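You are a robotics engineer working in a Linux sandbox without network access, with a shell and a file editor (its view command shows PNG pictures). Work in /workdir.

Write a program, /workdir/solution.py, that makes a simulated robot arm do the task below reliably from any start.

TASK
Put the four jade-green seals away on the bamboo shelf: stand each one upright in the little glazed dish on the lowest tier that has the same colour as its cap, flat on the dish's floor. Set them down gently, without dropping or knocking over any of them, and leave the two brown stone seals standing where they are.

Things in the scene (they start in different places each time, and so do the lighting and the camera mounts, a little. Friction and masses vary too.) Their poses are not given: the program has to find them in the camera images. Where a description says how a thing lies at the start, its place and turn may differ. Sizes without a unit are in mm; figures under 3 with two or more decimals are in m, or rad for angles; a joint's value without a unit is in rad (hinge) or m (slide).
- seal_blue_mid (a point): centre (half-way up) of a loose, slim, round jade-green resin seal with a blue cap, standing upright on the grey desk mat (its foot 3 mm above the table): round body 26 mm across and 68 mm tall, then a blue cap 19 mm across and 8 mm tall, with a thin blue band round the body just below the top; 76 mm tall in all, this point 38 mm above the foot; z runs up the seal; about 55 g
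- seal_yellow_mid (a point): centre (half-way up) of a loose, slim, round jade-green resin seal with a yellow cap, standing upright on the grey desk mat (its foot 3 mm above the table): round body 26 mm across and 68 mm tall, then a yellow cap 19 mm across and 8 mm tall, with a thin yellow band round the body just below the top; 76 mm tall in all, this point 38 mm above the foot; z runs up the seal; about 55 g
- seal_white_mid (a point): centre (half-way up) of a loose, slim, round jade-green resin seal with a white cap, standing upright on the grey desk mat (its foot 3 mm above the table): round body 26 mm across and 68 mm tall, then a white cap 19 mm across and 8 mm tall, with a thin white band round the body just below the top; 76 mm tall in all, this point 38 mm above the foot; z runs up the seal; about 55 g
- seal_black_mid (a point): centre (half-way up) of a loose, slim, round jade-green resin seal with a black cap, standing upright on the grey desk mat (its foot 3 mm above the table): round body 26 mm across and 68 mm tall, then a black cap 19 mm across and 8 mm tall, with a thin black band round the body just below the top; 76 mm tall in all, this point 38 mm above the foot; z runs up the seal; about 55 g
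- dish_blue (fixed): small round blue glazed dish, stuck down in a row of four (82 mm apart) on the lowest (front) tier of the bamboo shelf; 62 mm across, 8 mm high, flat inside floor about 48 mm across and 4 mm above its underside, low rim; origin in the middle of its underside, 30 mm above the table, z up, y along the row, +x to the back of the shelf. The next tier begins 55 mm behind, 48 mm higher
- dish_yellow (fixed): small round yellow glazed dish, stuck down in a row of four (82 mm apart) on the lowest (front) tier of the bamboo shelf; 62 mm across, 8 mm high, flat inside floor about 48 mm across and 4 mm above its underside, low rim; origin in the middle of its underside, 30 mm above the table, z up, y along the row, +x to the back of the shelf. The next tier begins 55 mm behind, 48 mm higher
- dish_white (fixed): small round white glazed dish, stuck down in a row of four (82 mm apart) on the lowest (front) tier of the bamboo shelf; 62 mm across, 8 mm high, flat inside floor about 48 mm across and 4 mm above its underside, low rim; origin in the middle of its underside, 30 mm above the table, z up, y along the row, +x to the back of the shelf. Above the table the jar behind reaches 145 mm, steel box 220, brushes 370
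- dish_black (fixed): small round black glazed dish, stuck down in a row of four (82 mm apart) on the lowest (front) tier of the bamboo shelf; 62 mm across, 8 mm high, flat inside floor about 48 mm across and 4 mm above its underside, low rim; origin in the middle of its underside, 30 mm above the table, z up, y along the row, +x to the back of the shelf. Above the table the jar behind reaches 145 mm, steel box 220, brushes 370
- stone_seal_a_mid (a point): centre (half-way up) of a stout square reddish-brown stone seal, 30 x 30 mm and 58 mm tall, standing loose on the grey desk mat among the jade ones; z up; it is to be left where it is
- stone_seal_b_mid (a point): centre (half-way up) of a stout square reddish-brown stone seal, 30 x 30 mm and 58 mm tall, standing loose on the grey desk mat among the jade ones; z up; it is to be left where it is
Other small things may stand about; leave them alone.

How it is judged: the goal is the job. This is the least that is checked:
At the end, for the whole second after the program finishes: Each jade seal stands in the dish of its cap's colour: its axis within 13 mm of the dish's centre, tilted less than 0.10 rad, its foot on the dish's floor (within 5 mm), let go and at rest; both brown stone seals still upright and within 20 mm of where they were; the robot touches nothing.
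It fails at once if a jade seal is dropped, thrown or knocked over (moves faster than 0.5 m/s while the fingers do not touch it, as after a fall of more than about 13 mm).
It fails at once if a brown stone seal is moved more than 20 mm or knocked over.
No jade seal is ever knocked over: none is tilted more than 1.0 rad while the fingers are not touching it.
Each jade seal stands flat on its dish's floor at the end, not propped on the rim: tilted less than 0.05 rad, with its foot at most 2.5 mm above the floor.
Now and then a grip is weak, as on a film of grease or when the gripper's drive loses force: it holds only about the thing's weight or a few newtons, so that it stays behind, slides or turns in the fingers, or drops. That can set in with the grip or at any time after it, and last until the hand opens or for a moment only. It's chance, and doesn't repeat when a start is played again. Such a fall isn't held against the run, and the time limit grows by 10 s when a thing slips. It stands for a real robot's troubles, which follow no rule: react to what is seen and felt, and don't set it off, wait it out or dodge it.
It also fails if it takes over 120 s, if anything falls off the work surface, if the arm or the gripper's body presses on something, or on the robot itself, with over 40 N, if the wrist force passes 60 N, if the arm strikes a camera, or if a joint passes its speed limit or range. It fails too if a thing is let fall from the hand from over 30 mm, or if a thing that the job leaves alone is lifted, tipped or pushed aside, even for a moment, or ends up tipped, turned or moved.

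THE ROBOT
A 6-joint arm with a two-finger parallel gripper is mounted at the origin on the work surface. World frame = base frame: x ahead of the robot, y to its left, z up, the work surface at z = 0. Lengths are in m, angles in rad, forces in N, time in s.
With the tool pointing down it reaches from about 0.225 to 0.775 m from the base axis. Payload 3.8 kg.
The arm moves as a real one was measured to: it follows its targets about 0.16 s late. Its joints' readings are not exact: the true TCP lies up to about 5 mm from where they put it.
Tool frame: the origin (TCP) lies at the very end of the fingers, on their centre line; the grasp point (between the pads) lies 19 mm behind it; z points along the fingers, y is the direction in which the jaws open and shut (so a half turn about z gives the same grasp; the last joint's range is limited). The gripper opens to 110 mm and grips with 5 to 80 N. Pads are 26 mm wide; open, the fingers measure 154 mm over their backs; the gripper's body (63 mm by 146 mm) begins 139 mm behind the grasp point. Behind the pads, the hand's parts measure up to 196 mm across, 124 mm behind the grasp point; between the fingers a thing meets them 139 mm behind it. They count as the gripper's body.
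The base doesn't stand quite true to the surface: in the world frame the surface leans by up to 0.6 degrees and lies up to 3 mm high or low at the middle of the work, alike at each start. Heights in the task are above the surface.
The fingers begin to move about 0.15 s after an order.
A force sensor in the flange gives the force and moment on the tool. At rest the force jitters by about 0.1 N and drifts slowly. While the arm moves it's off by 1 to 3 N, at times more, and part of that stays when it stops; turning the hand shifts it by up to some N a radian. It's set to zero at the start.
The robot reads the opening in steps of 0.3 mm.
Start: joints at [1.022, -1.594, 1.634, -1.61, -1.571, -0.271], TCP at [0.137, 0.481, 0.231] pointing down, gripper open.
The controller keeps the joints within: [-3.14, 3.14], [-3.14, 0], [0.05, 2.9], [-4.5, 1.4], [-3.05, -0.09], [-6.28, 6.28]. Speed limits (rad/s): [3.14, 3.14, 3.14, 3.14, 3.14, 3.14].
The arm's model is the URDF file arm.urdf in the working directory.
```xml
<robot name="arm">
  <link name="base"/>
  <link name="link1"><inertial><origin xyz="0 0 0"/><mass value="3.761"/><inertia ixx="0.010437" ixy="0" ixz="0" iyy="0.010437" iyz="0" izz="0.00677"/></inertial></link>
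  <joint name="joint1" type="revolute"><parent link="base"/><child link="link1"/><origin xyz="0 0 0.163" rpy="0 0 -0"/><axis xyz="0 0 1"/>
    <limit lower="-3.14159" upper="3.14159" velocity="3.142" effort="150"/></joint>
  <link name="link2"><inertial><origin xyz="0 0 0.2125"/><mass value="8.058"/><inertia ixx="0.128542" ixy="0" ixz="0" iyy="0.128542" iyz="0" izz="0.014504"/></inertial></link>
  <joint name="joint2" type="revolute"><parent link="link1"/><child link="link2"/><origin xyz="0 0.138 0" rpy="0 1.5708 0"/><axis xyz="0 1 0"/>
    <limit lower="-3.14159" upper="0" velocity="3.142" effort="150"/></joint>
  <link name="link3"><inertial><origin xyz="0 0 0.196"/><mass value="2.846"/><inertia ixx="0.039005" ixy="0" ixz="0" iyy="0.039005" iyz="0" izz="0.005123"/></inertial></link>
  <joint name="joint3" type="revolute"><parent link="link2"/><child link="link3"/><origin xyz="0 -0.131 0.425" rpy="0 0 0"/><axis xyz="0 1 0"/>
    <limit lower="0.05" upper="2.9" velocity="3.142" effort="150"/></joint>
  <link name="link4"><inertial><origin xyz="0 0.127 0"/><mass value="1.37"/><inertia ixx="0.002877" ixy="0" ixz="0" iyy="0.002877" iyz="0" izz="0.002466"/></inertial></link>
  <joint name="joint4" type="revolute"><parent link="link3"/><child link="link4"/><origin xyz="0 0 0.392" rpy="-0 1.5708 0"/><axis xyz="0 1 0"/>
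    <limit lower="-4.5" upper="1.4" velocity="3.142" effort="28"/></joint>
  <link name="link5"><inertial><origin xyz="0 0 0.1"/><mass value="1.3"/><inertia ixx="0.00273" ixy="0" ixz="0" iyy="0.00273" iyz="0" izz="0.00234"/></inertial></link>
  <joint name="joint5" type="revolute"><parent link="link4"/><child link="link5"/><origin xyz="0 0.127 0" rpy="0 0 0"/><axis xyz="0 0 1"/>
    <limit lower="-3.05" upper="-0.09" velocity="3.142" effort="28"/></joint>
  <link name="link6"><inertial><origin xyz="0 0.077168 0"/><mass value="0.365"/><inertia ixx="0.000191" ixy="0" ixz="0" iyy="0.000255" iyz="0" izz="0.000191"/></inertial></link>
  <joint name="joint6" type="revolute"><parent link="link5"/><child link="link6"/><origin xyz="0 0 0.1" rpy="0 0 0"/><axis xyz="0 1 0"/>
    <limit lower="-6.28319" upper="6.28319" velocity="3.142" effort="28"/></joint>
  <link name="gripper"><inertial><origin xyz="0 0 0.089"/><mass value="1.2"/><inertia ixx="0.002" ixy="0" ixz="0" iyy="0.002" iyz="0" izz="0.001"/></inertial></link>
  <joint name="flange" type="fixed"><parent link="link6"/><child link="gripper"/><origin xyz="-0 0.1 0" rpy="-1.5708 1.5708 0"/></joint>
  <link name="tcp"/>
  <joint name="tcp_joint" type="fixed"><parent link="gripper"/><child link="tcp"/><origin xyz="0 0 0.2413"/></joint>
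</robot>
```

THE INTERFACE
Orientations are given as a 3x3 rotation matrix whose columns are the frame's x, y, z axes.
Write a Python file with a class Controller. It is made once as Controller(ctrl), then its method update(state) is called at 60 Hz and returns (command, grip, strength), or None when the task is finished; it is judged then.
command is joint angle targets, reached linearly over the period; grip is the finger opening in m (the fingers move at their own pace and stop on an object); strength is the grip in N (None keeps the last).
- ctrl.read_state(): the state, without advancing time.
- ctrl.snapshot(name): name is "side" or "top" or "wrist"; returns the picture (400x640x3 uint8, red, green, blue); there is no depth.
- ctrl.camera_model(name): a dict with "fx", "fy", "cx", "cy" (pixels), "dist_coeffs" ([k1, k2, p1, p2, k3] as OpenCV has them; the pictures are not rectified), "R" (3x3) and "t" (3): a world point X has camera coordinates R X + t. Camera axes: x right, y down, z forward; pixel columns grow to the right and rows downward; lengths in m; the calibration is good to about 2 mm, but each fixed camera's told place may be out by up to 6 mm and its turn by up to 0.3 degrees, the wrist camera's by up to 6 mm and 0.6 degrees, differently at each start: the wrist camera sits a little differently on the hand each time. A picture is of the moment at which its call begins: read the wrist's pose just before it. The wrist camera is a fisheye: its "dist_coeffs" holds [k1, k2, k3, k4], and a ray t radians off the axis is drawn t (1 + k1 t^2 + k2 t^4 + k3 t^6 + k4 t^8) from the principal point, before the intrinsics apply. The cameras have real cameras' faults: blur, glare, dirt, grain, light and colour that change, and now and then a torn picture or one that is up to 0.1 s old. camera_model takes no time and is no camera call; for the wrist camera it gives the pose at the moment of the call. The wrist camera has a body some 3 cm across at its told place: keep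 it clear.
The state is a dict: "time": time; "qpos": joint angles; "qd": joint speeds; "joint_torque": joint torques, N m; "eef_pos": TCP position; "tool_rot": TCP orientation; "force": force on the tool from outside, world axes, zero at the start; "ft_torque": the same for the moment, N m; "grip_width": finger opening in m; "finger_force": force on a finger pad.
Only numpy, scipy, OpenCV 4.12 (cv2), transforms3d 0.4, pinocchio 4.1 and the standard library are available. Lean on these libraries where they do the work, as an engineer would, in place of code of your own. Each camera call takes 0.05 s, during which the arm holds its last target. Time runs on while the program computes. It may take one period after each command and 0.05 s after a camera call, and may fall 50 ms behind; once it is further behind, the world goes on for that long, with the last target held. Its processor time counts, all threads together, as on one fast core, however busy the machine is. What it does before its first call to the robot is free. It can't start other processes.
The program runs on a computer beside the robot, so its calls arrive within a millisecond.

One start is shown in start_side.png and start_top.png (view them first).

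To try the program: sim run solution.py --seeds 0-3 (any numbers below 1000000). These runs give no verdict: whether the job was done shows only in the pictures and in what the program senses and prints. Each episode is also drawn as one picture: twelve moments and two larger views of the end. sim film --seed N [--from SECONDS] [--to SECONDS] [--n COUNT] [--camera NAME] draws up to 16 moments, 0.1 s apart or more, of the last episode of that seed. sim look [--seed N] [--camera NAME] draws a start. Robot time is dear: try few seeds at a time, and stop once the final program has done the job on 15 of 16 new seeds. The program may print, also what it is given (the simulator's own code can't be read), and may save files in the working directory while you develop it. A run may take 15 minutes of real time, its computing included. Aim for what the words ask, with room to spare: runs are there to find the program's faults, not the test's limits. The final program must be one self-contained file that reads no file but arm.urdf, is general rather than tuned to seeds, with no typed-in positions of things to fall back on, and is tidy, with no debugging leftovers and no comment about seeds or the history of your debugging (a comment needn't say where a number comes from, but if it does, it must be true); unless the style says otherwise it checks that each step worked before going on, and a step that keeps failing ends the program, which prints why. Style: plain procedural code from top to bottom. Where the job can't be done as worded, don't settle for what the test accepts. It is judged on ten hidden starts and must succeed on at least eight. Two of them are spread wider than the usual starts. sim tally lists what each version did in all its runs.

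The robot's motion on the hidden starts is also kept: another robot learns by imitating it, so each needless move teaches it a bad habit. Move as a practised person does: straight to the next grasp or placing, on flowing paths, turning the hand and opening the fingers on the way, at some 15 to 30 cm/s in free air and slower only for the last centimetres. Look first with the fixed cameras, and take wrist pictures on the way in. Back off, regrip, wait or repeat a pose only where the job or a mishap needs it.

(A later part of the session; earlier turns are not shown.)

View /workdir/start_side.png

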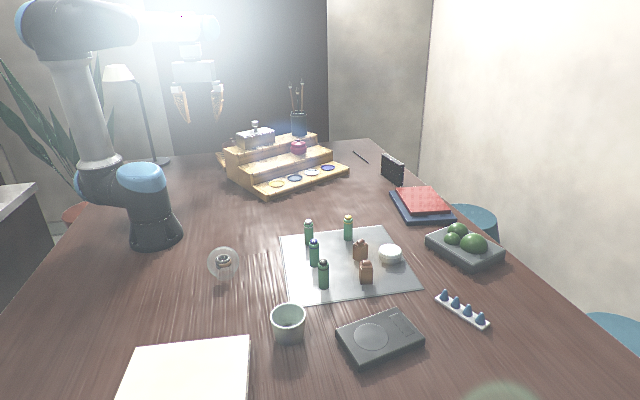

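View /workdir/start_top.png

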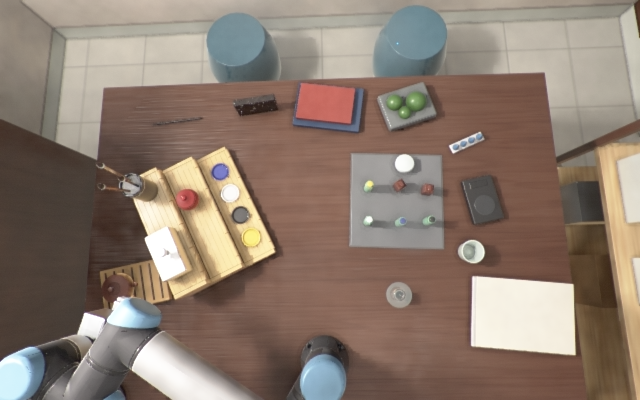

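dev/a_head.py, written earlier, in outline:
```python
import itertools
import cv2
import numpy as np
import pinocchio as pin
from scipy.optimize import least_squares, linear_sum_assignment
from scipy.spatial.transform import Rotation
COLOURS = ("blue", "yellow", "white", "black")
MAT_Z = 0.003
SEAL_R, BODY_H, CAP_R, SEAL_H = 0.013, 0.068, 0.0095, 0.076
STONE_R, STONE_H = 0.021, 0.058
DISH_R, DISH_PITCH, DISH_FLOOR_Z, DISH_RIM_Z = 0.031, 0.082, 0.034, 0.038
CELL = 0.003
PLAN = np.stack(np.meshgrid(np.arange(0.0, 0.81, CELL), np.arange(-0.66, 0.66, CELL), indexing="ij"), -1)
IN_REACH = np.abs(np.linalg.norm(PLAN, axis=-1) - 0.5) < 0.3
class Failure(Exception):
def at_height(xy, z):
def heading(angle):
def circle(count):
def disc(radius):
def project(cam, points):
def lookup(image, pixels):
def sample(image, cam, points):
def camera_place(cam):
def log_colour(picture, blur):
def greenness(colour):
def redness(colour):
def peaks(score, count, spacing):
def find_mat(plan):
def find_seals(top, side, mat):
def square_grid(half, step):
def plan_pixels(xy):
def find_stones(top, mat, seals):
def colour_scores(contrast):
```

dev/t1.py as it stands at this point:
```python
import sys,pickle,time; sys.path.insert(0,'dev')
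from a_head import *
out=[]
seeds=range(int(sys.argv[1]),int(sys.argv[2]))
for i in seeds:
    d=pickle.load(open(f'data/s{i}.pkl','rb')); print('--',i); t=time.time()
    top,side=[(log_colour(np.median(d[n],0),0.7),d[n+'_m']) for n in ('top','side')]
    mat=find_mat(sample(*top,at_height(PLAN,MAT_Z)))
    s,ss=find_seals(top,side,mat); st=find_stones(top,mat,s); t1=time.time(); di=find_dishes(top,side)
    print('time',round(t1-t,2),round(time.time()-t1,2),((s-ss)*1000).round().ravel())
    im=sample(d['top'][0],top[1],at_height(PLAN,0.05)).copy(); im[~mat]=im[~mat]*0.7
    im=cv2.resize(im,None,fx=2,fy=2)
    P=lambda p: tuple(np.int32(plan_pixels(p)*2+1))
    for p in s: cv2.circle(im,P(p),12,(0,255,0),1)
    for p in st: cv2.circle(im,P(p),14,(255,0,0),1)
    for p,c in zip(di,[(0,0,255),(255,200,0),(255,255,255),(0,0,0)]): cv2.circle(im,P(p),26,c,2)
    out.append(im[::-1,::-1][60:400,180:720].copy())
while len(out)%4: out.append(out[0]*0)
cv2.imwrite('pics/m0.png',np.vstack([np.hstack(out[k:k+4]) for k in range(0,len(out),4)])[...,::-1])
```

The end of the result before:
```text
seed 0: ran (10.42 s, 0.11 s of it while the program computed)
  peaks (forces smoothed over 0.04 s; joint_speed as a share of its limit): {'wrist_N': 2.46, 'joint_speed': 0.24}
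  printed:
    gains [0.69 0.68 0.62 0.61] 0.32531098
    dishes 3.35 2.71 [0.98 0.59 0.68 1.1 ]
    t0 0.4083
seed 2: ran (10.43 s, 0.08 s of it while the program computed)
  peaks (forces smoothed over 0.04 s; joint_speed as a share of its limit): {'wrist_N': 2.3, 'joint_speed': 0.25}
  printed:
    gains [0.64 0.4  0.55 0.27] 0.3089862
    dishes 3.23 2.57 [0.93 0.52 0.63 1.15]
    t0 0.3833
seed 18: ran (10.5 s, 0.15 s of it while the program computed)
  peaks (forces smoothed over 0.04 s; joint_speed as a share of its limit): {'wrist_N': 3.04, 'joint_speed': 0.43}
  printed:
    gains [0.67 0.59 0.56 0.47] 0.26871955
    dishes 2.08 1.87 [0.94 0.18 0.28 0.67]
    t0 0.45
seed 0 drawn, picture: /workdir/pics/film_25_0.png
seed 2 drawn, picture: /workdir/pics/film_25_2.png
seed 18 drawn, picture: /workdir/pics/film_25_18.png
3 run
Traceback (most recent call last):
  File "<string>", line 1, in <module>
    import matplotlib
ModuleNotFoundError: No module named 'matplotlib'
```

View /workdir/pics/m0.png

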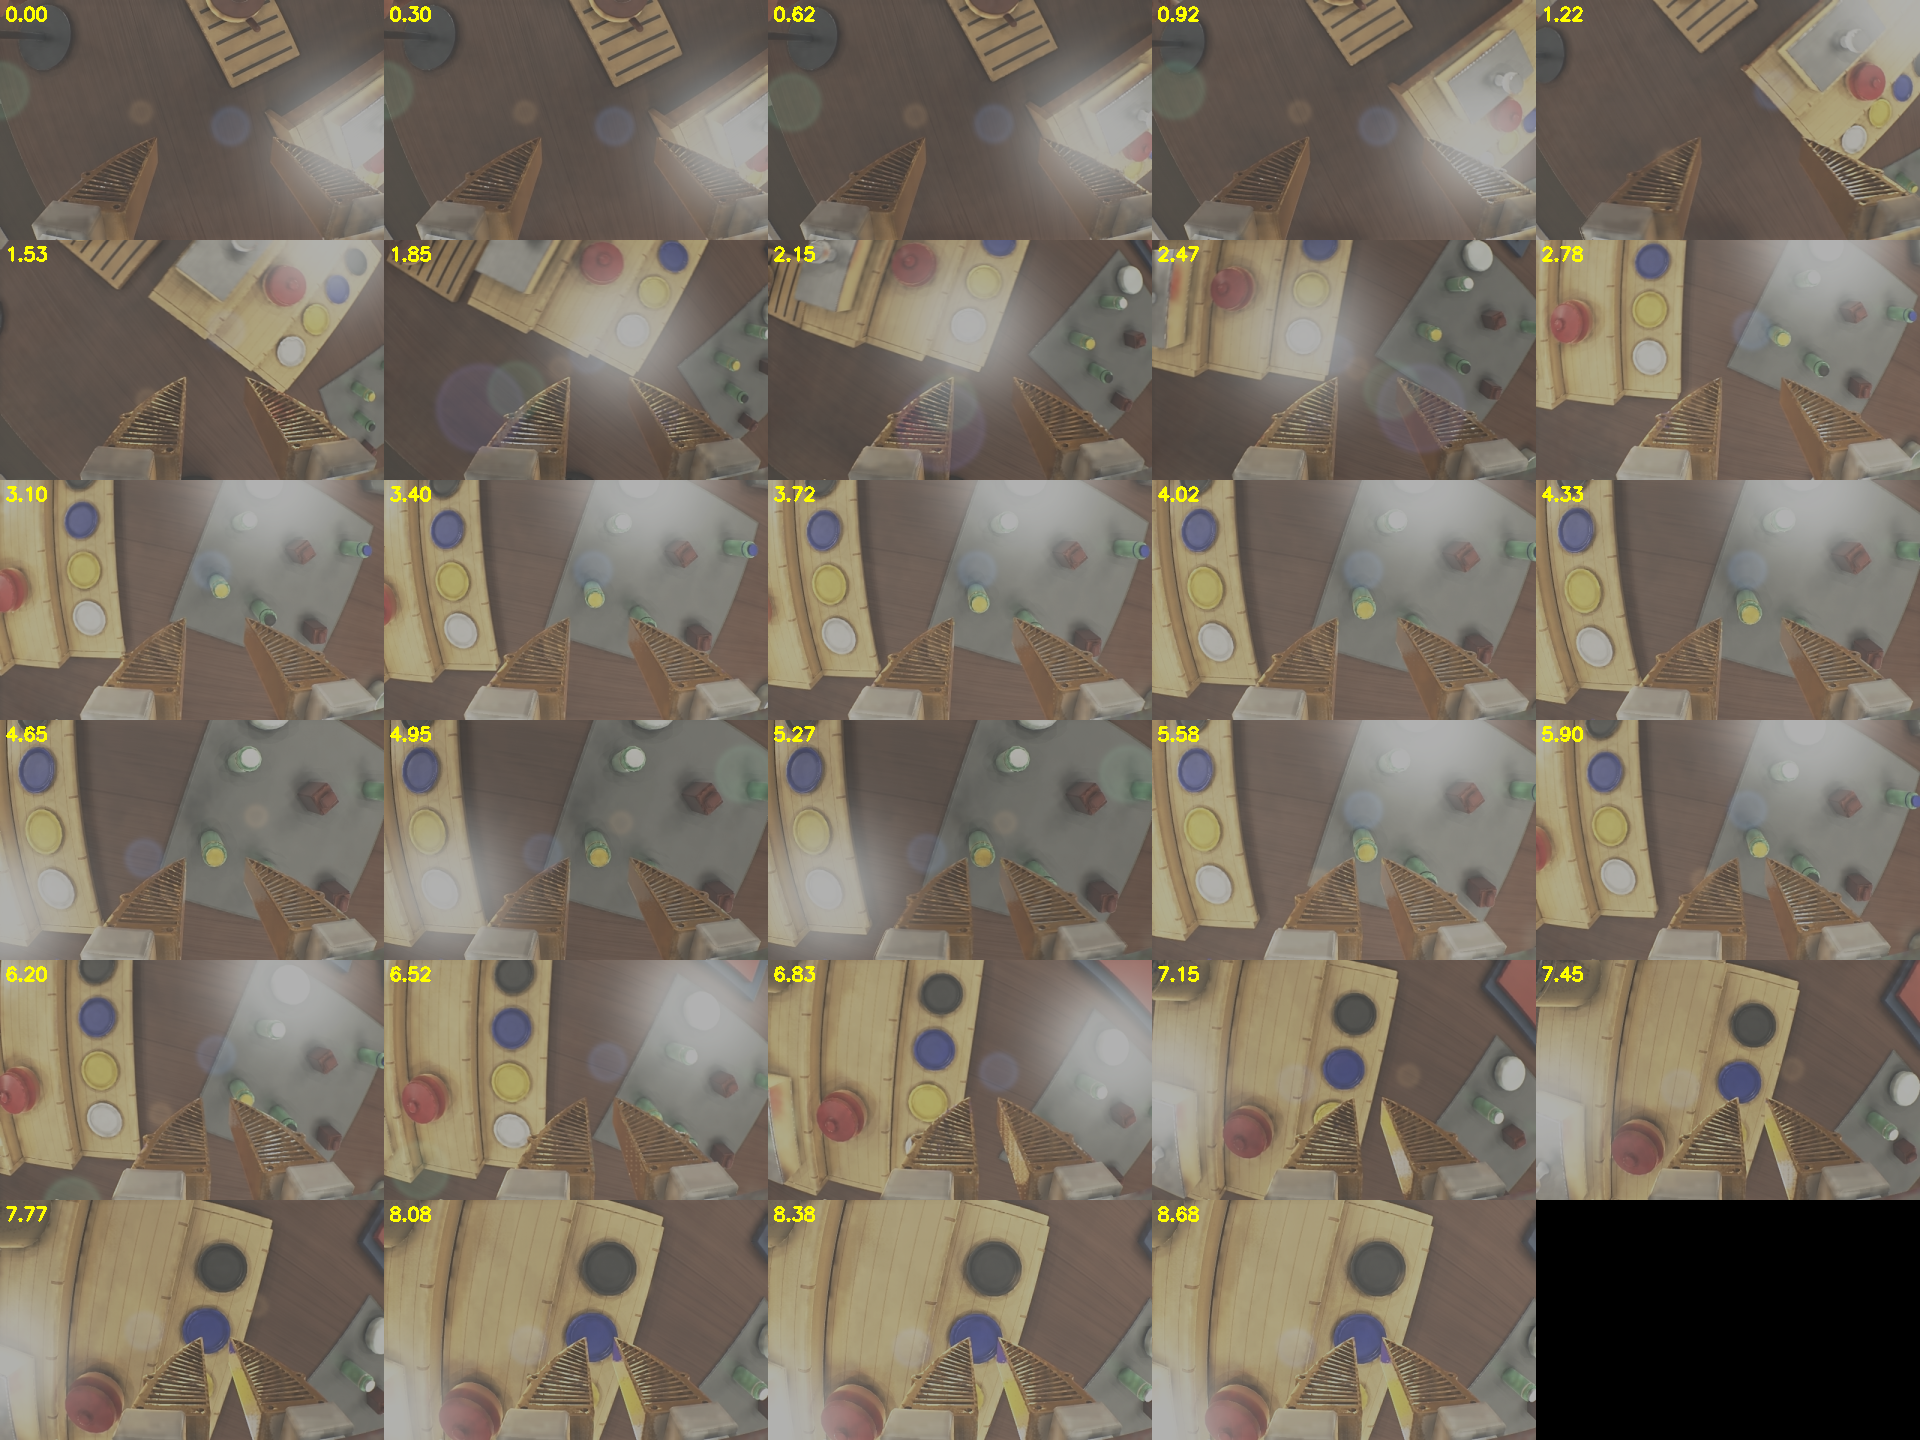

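```bash
cd /workdir; cat > dev/t2.py <<'E'
import sys,pickle; sys.path.insert(0,'dev')
from a_head import *
np.set_printoptions(precision=3,suppress=True,linewidth=160)
d=pickle.load(open('data/p18.pkl','rb'))
T=np.array([l[0] for l in d['log']]);P=np.array([l[1][:3] for l in d['log']]);E=np.array([l[3]['eef_pos'] for l in d['log']])
for lag in np.arange(.10,.24,.02):
    Pi=np.stack([np.interp(T-lag,T,P[:,k]) for k in range(3)],1); print(round(lag,2),np.abs(Pi-E).max(0)*1000)
V=np.linalg.norm(np.diff(E,axis=0),axis=1)/np.diff(T)
for i in range(70,105): print(round(T[i],3),V[i].round(3),d['log'][i][3]['force'],d['log'][i][3]['grip_width'])
print('rest err',(E[-1]-P[-1])*1000)
for i in range(0,len(T),12): print(round(T[i],3),d['log'][i][3]['force'],d['log'][i][3]['grip_width'],d['log'][i][3]['finger_force'])
out=[]
for f,k in (('p18',0),('p18',15),('p0',0),('p0',15)):
    t,st,m,im=pickle.load(open(f'data/{f}.pkl','rb'))['pics'][k]
    im=cv2.resize(im,None,fx=3,fy=3,interpolation=cv2.INTER_CUBIC); w=st['grip_width']/2
    for sy in (-1,1):
        for x in (-.013,.013):
            for z in (0,-.02,-.04,-.06,-.08,-.1):
                u=project(m,st['eef_pos']+st['tool_rot']@np.array([x,sy*w,z])); cv2.circle(im,tuple(np.int32(u*3+1)),3,(255,0,0) if x<0 else (0,0,255),-1)
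    out.append(im[500:,200:1900])
cv2.imwrite('pics/m0.png',np.vstack(out[:2])[...,::-1]);cv2.imwrite('pics/m1.png',np.vstack(out[2:])[...,::-1])
E
python dev/t2.py
```

View /workdir/pics/m0.png

View /workdir/pics/m1.png

```text
0.1 [ 9.265 27.97  11.78 ]
0.12 [ 6.496 21.028  8.664]
0.14 [ 3.812 14.085  5.538]
0.16 [1.496 7.122 2.877]
0.18 [3.435 4.165 2.827]
0.2 [ 6.241 10.871  5.454]
0.22 [ 9.048 17.583  7.986]
1.417 0.371 [1.1   0.833 1.27 ] 0.056808
1.433 0.369 [2.193 2.861 0.08 ] 0.056545
1.45 0.369 [ 2.14   2.083 -0.406] 0.056545
1.467 0.371 [ 0.641  2.078 -1.408] 0.056282
1.483 0.368 [ 1.235  2.382 -0.571] 0.056282
1.5 0.367 [ 1.207  1.145 -0.992] 0.056282
1.517 0.367 [ 1.766 -0.283  1.187] 0.056019
1.583 0.337 [ 1.723 -2.372  1.716] 0.056019
1.6 0.304 [ 1.71  -3.878  0.954] 0.056019
1.617 0.296 [ 0.672 -3.109  0.441] 0.056019
1.633 0.325 [-3.759  5.867 -0.555] 0.056019
1.65 0.361 [-2.866  2.472  0.718] 0.056019
1.667 0.384 [-0.895  1.283  1.313] 0.056019
1.683 0.392 [ 1.027 -0.083 -0.568] 0.056019
1.7 0.397 [-0.944  0.932 -0.291] 0.056019
1.717 0.4 [-0.127 -0.229 -0.443] 0.056019
1.733 0.396 [ 0.308  0.029 -1.485] 0.056019
1.75 0.394 [ 0.737  0.342 -0.691] 0.056019
1.767 0.395 [-1.088 -0.728 -0.356] 0.056019
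1.783 0.39 [ 0.046 -0.092  0.619] 0.056019
1.8 0.389 [0.13  2.036 0.4  ] 0.056019
1.817 0.382 [-0.607  2.386  1.917] 0.056019
1.883 0.351 [1.701 0.812 1.934] 0.056019
1.9 0.316 [ 2.646 -0.905  0.997] 0.056019
1.917 0.307 [ 3.091 -1.266  0.352] 0.056019
1.933 0.331 [1.247 4.455 0.809] 0.056019
1.95 0.364 [2.141 3.743 2.227] 0.056019
1.967 0.386 [2.962 2.33  0.821] 0.056019
1.983 0.393 [3.113 3.241 1.351] 0.056019
2.0 0.396 [2.192 3.509 1.464] 0.056019
2.017 0.398 [1.851 3.061 2.065] 0.056019
2.033 0.393 [1.666 2.855 0.727] 0.056019
2.05 0.39 [1.173 1.612 0.991] 0.056019
2.067 0.389 [3.106 1.766 1.19 ] 0.056019
2.083 0.382 [0.774 2.267 0.85 ] 0.056019
rest err [ 0.003 -0.002  0.003]
0.05 [-0.157 -0.273  0.131] 0.11046 0.0
0.25 [-0.434 -0.475 -0.513] 0.110197 0.0
0.5 [-0.944  0.     0.112] 0.109934 0.0
0.75 [ 0.47   1.592 -0.404] 0.109934 0.0
1.0 [ 0.459 -1.914  0.372] 0.109934 0.0
1.2 [ 0.542  2.554 -0.113] 0.100992 0.0
1.45 [ 2.14   2.083 -0.406] 0.056545 0.0
1.7 [-0.944  0.932 -0.291] 0.056019 0.0
1.95 [2.141 3.743 2.227] 0.056019 0.0
2.2 [ 2.446 -0.285 -0.12 ] 0.056019 0.0
2.4 [3.897 2.714 0.629] 0.056019 0.0
2.65 [3.124 2.847 0.423] 0.056019 0.0
2.9 [2.197 3.471 0.973] 0.056019 0.0
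3.15 [ 3.363  1.247 -0.254] 0.056019 0.0
3.35 [ 2.863  0.717 -0.272] 0.056019 0.0
3.6 [3.057 2.952 0.06 ] 0.056019 0.0
3.85 [3.814 1.547 0.575] 0.056019 0.0
4.1 [ 2.709  2.268 -0.099] 0.056019 0.0
4.3 [ 2.88   1.051 -0.462] 0.056019 0.0
4.55 [ 3.497  2.057 -0.273] 0.056019 0.0
4.8 [3.488 1.406 0.089] 0.056019 0.0
5.05 [3.491 1.369 0.163] 0.056019 0.0
5.25 [3.432 1.096 0.561] 0.033927 0.0
5.5 [ 3.133  1.911 -0.359] 0.026037 0.0
5.75 [ 3.553  1.566 -2.039] 0.026037 0.0
6.0 [ 2.293 -0.223  1.214] 0.026037 0.0
6.25 [2.322 4.77  1.91 ] 0.026037 0.0
6.45 [ 2.965  0.858 -2.015] 0.026037 0.0
6.7 [ 0.926  3.125 -0.325] 0.026037 0.0
6.95 [ 3.133  1.723 -1.282] 0.026037 0.0
7.2 [3.359 3.421 0.714] 0.026037 0.0
7.4 [3.432 2.559 0.434] 0.026037 0.0
7.65 [2.303 2.54  0.291] 0.026037 0.0
7.9 [2.216 1.651 0.746] 0.026037 0.0
8.15 [2.758 1.661 0.228] 0.026037 0.0
8.35 [2.678 1.747 0.062] 0.026037 0.0
8.6 [2.32  1.825 0.468] 0.026037 0.0
```

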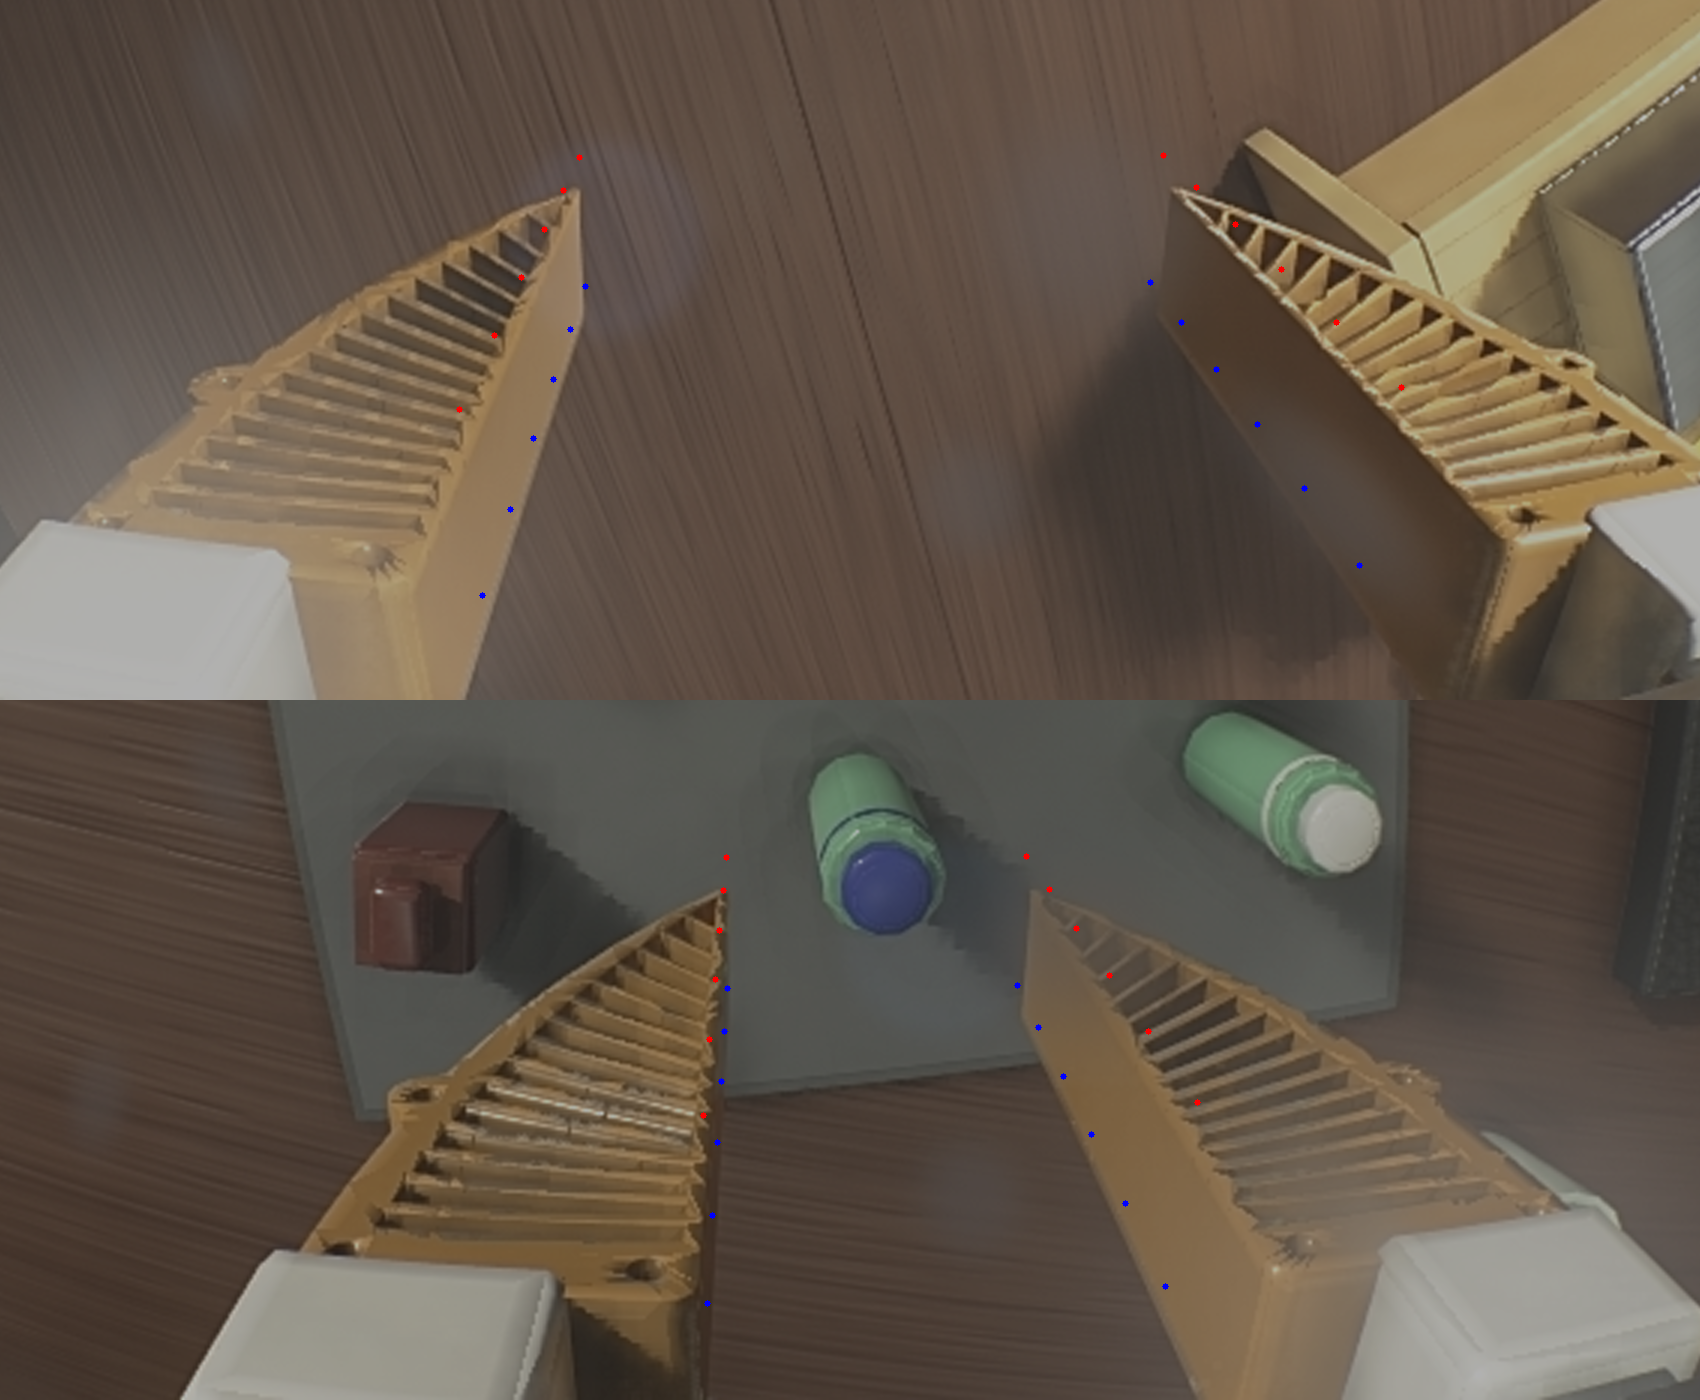

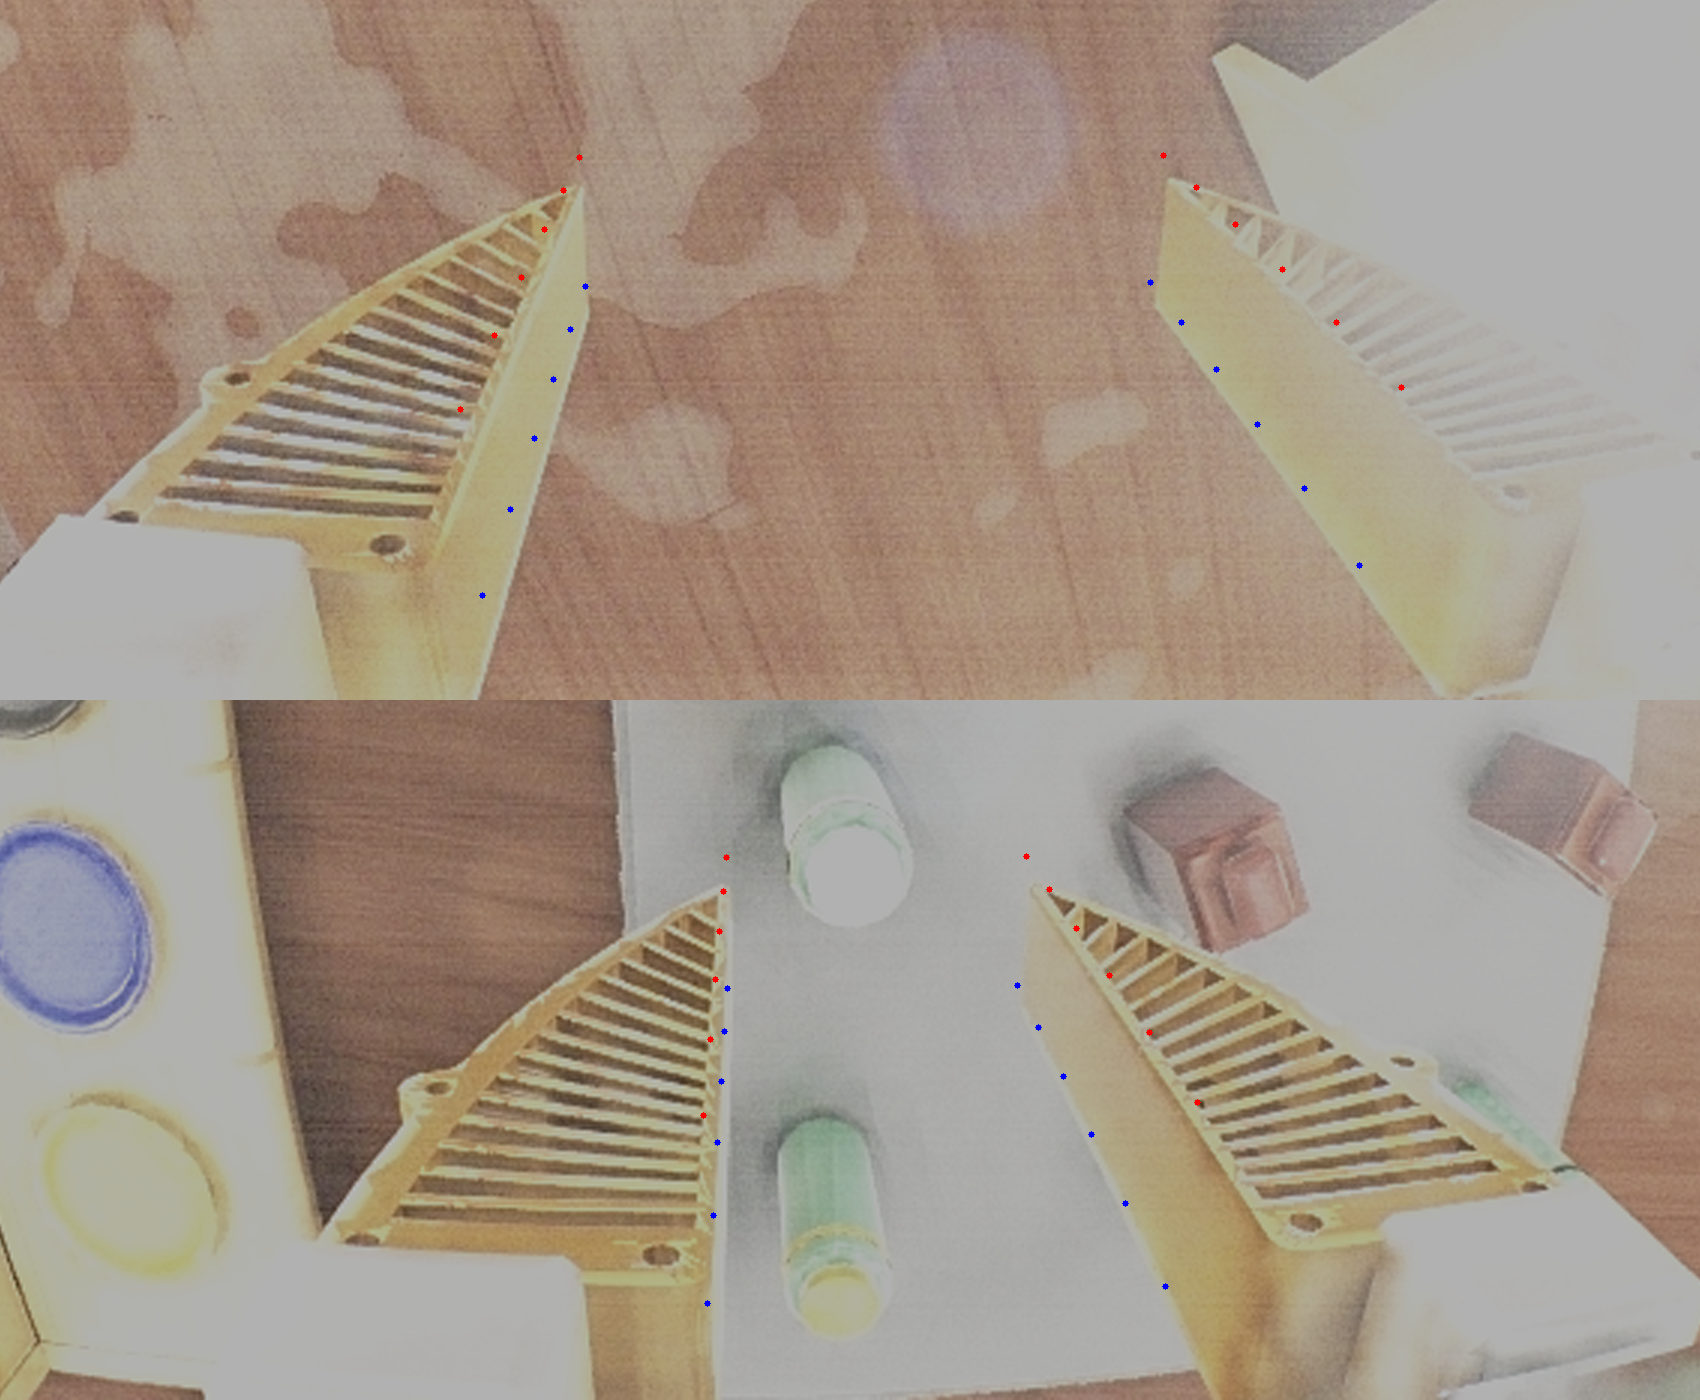

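```bash
cd /workdir; cat > dev/t3.py <<'E'
import sys,pickle,time; sys.path.insert(0,'dev')
from a_head import *
np.set_printoptions(precision=1,suppress=True,linewidth=160)
def finger_edges(width):
    P,T=[],[]
    for s in (-1,1):
        y=s*width/2
        for a,b,n in (((.013,y,-.003),(.013,y,-.07),14),((-.011,y,0),(.011,y,0),10),((-.013,y,-.003),(-.013,y,-.07),7))+BACK(s,y):
            P.append(np.linspace(a,b,n));T.append(np.tile(np.subtract(b,a),(n,1)))
    return np.vstack(P),np.vstack(T)
BACK=lambda s,y:()
if len(sys.argv)>1: BACK=lambda s,y:(((-.013,y+s*.0035,-.004),(-.013,y+s*.0165,-.040),12),)
def fit(st,m,im):
    cam=dict(m,R=m['R']@st['tool_rot'],t=m['R']@st['eef_pos']+m['t'])
    col=log_colour(im,0.7); P,T=finger_edges(st['grip_width'])
    u=project(cam,P); t=project(cam,P+T*.02)-u; n=np.stack([t[:,1],-t[:,0]],1); n/=np.linalg.norm(n,axis=1,keepdims=True)
    off=np.arange(-26,26.1,.5,dtype=np.float32)
    prof=lookup(col,u[:,None]+n[:,None]*off[:,None]); e=np.linalg.norm(prof[:,4:]-prof[:,:-4],axis=-1); e=e/(e+0.12); off=off[2:-2]
    J=np.stack([((project(cam,P+d*.001)-u)*n).sum(1) for d in np.eye(3)],1)
    best=np.zeros(3)
    for half,step in ((9,1.),(1,.25)):
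        g=np.arange(-half,half+.01,step); G=best+np.stack(np.meshgrid(g,g,g),-1).reshape(-1,3)
        idx=np.clip(np.round((G@J.T-off[0])*2).astype(int),0,len(off)-1)
        sc=e[np.arange(len(P)),idx].mean(1); best=G[sc.argmax()]
    return best,sc.max(),cam
acc=[];B=[]
for i in range(20):
    d=pickle.load(open(f'data/s{i}.pkl','rb')); b,sc,cam=fit(d['state'],d['wrist_m'],d['wrist'][0]); print(i,b,round(sc,2)); B.append(b)
    Y,Z=np.meshgrid(np.arange(-.01,.05,.0002),np.arange(.01,-.11,-.0002)); w=d['state']['grip_width']/2
    acc.append(np.hstack([sample(d['wrist'][0],cam,np.stack([Y*0-.013,s*(Y+w),Z],-1)+b/1000) for s in (1,-1)]))
print(np.mean(B,0),np.std(B,0))
im=np.uint8(np.mean(acc,0)*1.4); im[::50,::3]=255; im[::3,::50]=255
cv2.imwrite('pics/m0.png',cv2.resize(im[...,::-1],None,fx=1.6,fy=1.6))
for f in ('p0','p2','p18'):
    print(f)
    for t,st,m,im in pickle.load(open(f'data/{f}.pkl','rb'))['pics'][:18:2]:
        b,sc,_=fit(st,m,im); print('  ',round(t,1),b,round(sc,2),end='')
    print()
E
python dev/t3.py
```

View /workdir/pics/m0.png

```text
0 [ 4.2 -1.  -2. ] 0.5
1 [ 3.5  4.8 -1.5] 0.74
2 [ 5.5 -0.2 -0.5] 0.47
3 [ 0.8  0.8 -3.5] 0.65
4 [-2.8  0.8  4.2] 0.61
5 [-3.2 -0.5  0. ] 0.79
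6 [ 0.5 -0.8 -5. ] 0.66
7 [ 1.5  2.  -2.5] 0.72
8 [ 2.8  2.5 -3. ] 0.71
9 [ 0.2 -2.  -2.5] 0.75
10 [4.5 4.5 2.2] 0.64
11 [ 4.2 -2.   0. ] 0.63
12 [-1.   1.5 -4.8] 0.76
13 [-0.2 -3.  -4.5] 0.73
14 [ 3.  -0.5 -1.5] 0.69
15 [ 0.8  6.5 -4.5] 0.79
16 [ 4.   1.5 -4.2] 0.74
17 [-0.2  2.  -8. ] 0.67
18 [ 4.8  0.  -6.5] 0.61
19 [ 2.   3.8 -1.2] 0.57
[ 1.7  1.  -2.5] [2.5 2.4 2.8]
p0
   0.0 [ 4.2 -1.  -2. ] 0.49   0.6 [ 4.2 -0.8 -1. ] 0.49   1.2 [ 5.2 -1.   1. ] 0.59   1.9 [ 5.2 -1.   1.2] 0.53   2.5 [ 2.2 -1.  -1.2] 0.6   3.1 [ 0.   0.5 -6. ] 0.55   3.7 [ 0.   0.2 -6. ] 0.47   4.4 [ -3.8   2.2 -10. ] 0.46   5.0 [ -3.8   2.2 -10. ] 0.45
p2
   0.0 [ 5.5 -0.2 -0.5] 0.47   0.6 [ 5.2 -0.2 -0.5] 0.45   1.2 [ 4.2 -0.8  0. ] 0.47   1.8 [ 3.8 -0.8 -8. ] 0.43   2.5 [ 7.  -0.2 -0.8] 0.41   3.1 [ 1.   1.  -7.5] 0.44   3.7 [ 1.2  1.  -7.5] 0.48   4.3 [ 0.8  1.2 -8. ] 0.49   5.0 [ 0.8  1.2 -8. ] 0.5
p18
   0.0 [ 4.5  0.  -6.5] 0.61   0.6 [ 4.8  0.  -6. ] 0.57   1.2 [ 5.  0. -4.] 0.53   1.8 [  3.    1.2 -10. ] 0.52   2.5 [ 1.5  1.  -9.5] 0.58   3.1 [ 3.8  0.  -5.8] 0.55   3.7 [ 4.2 -0.2 -4. ] 0.54   4.3 [ 3.8  0.  -5. ] 0.55   5.0 [ 4.2  0.  -5. ] 0.56
```

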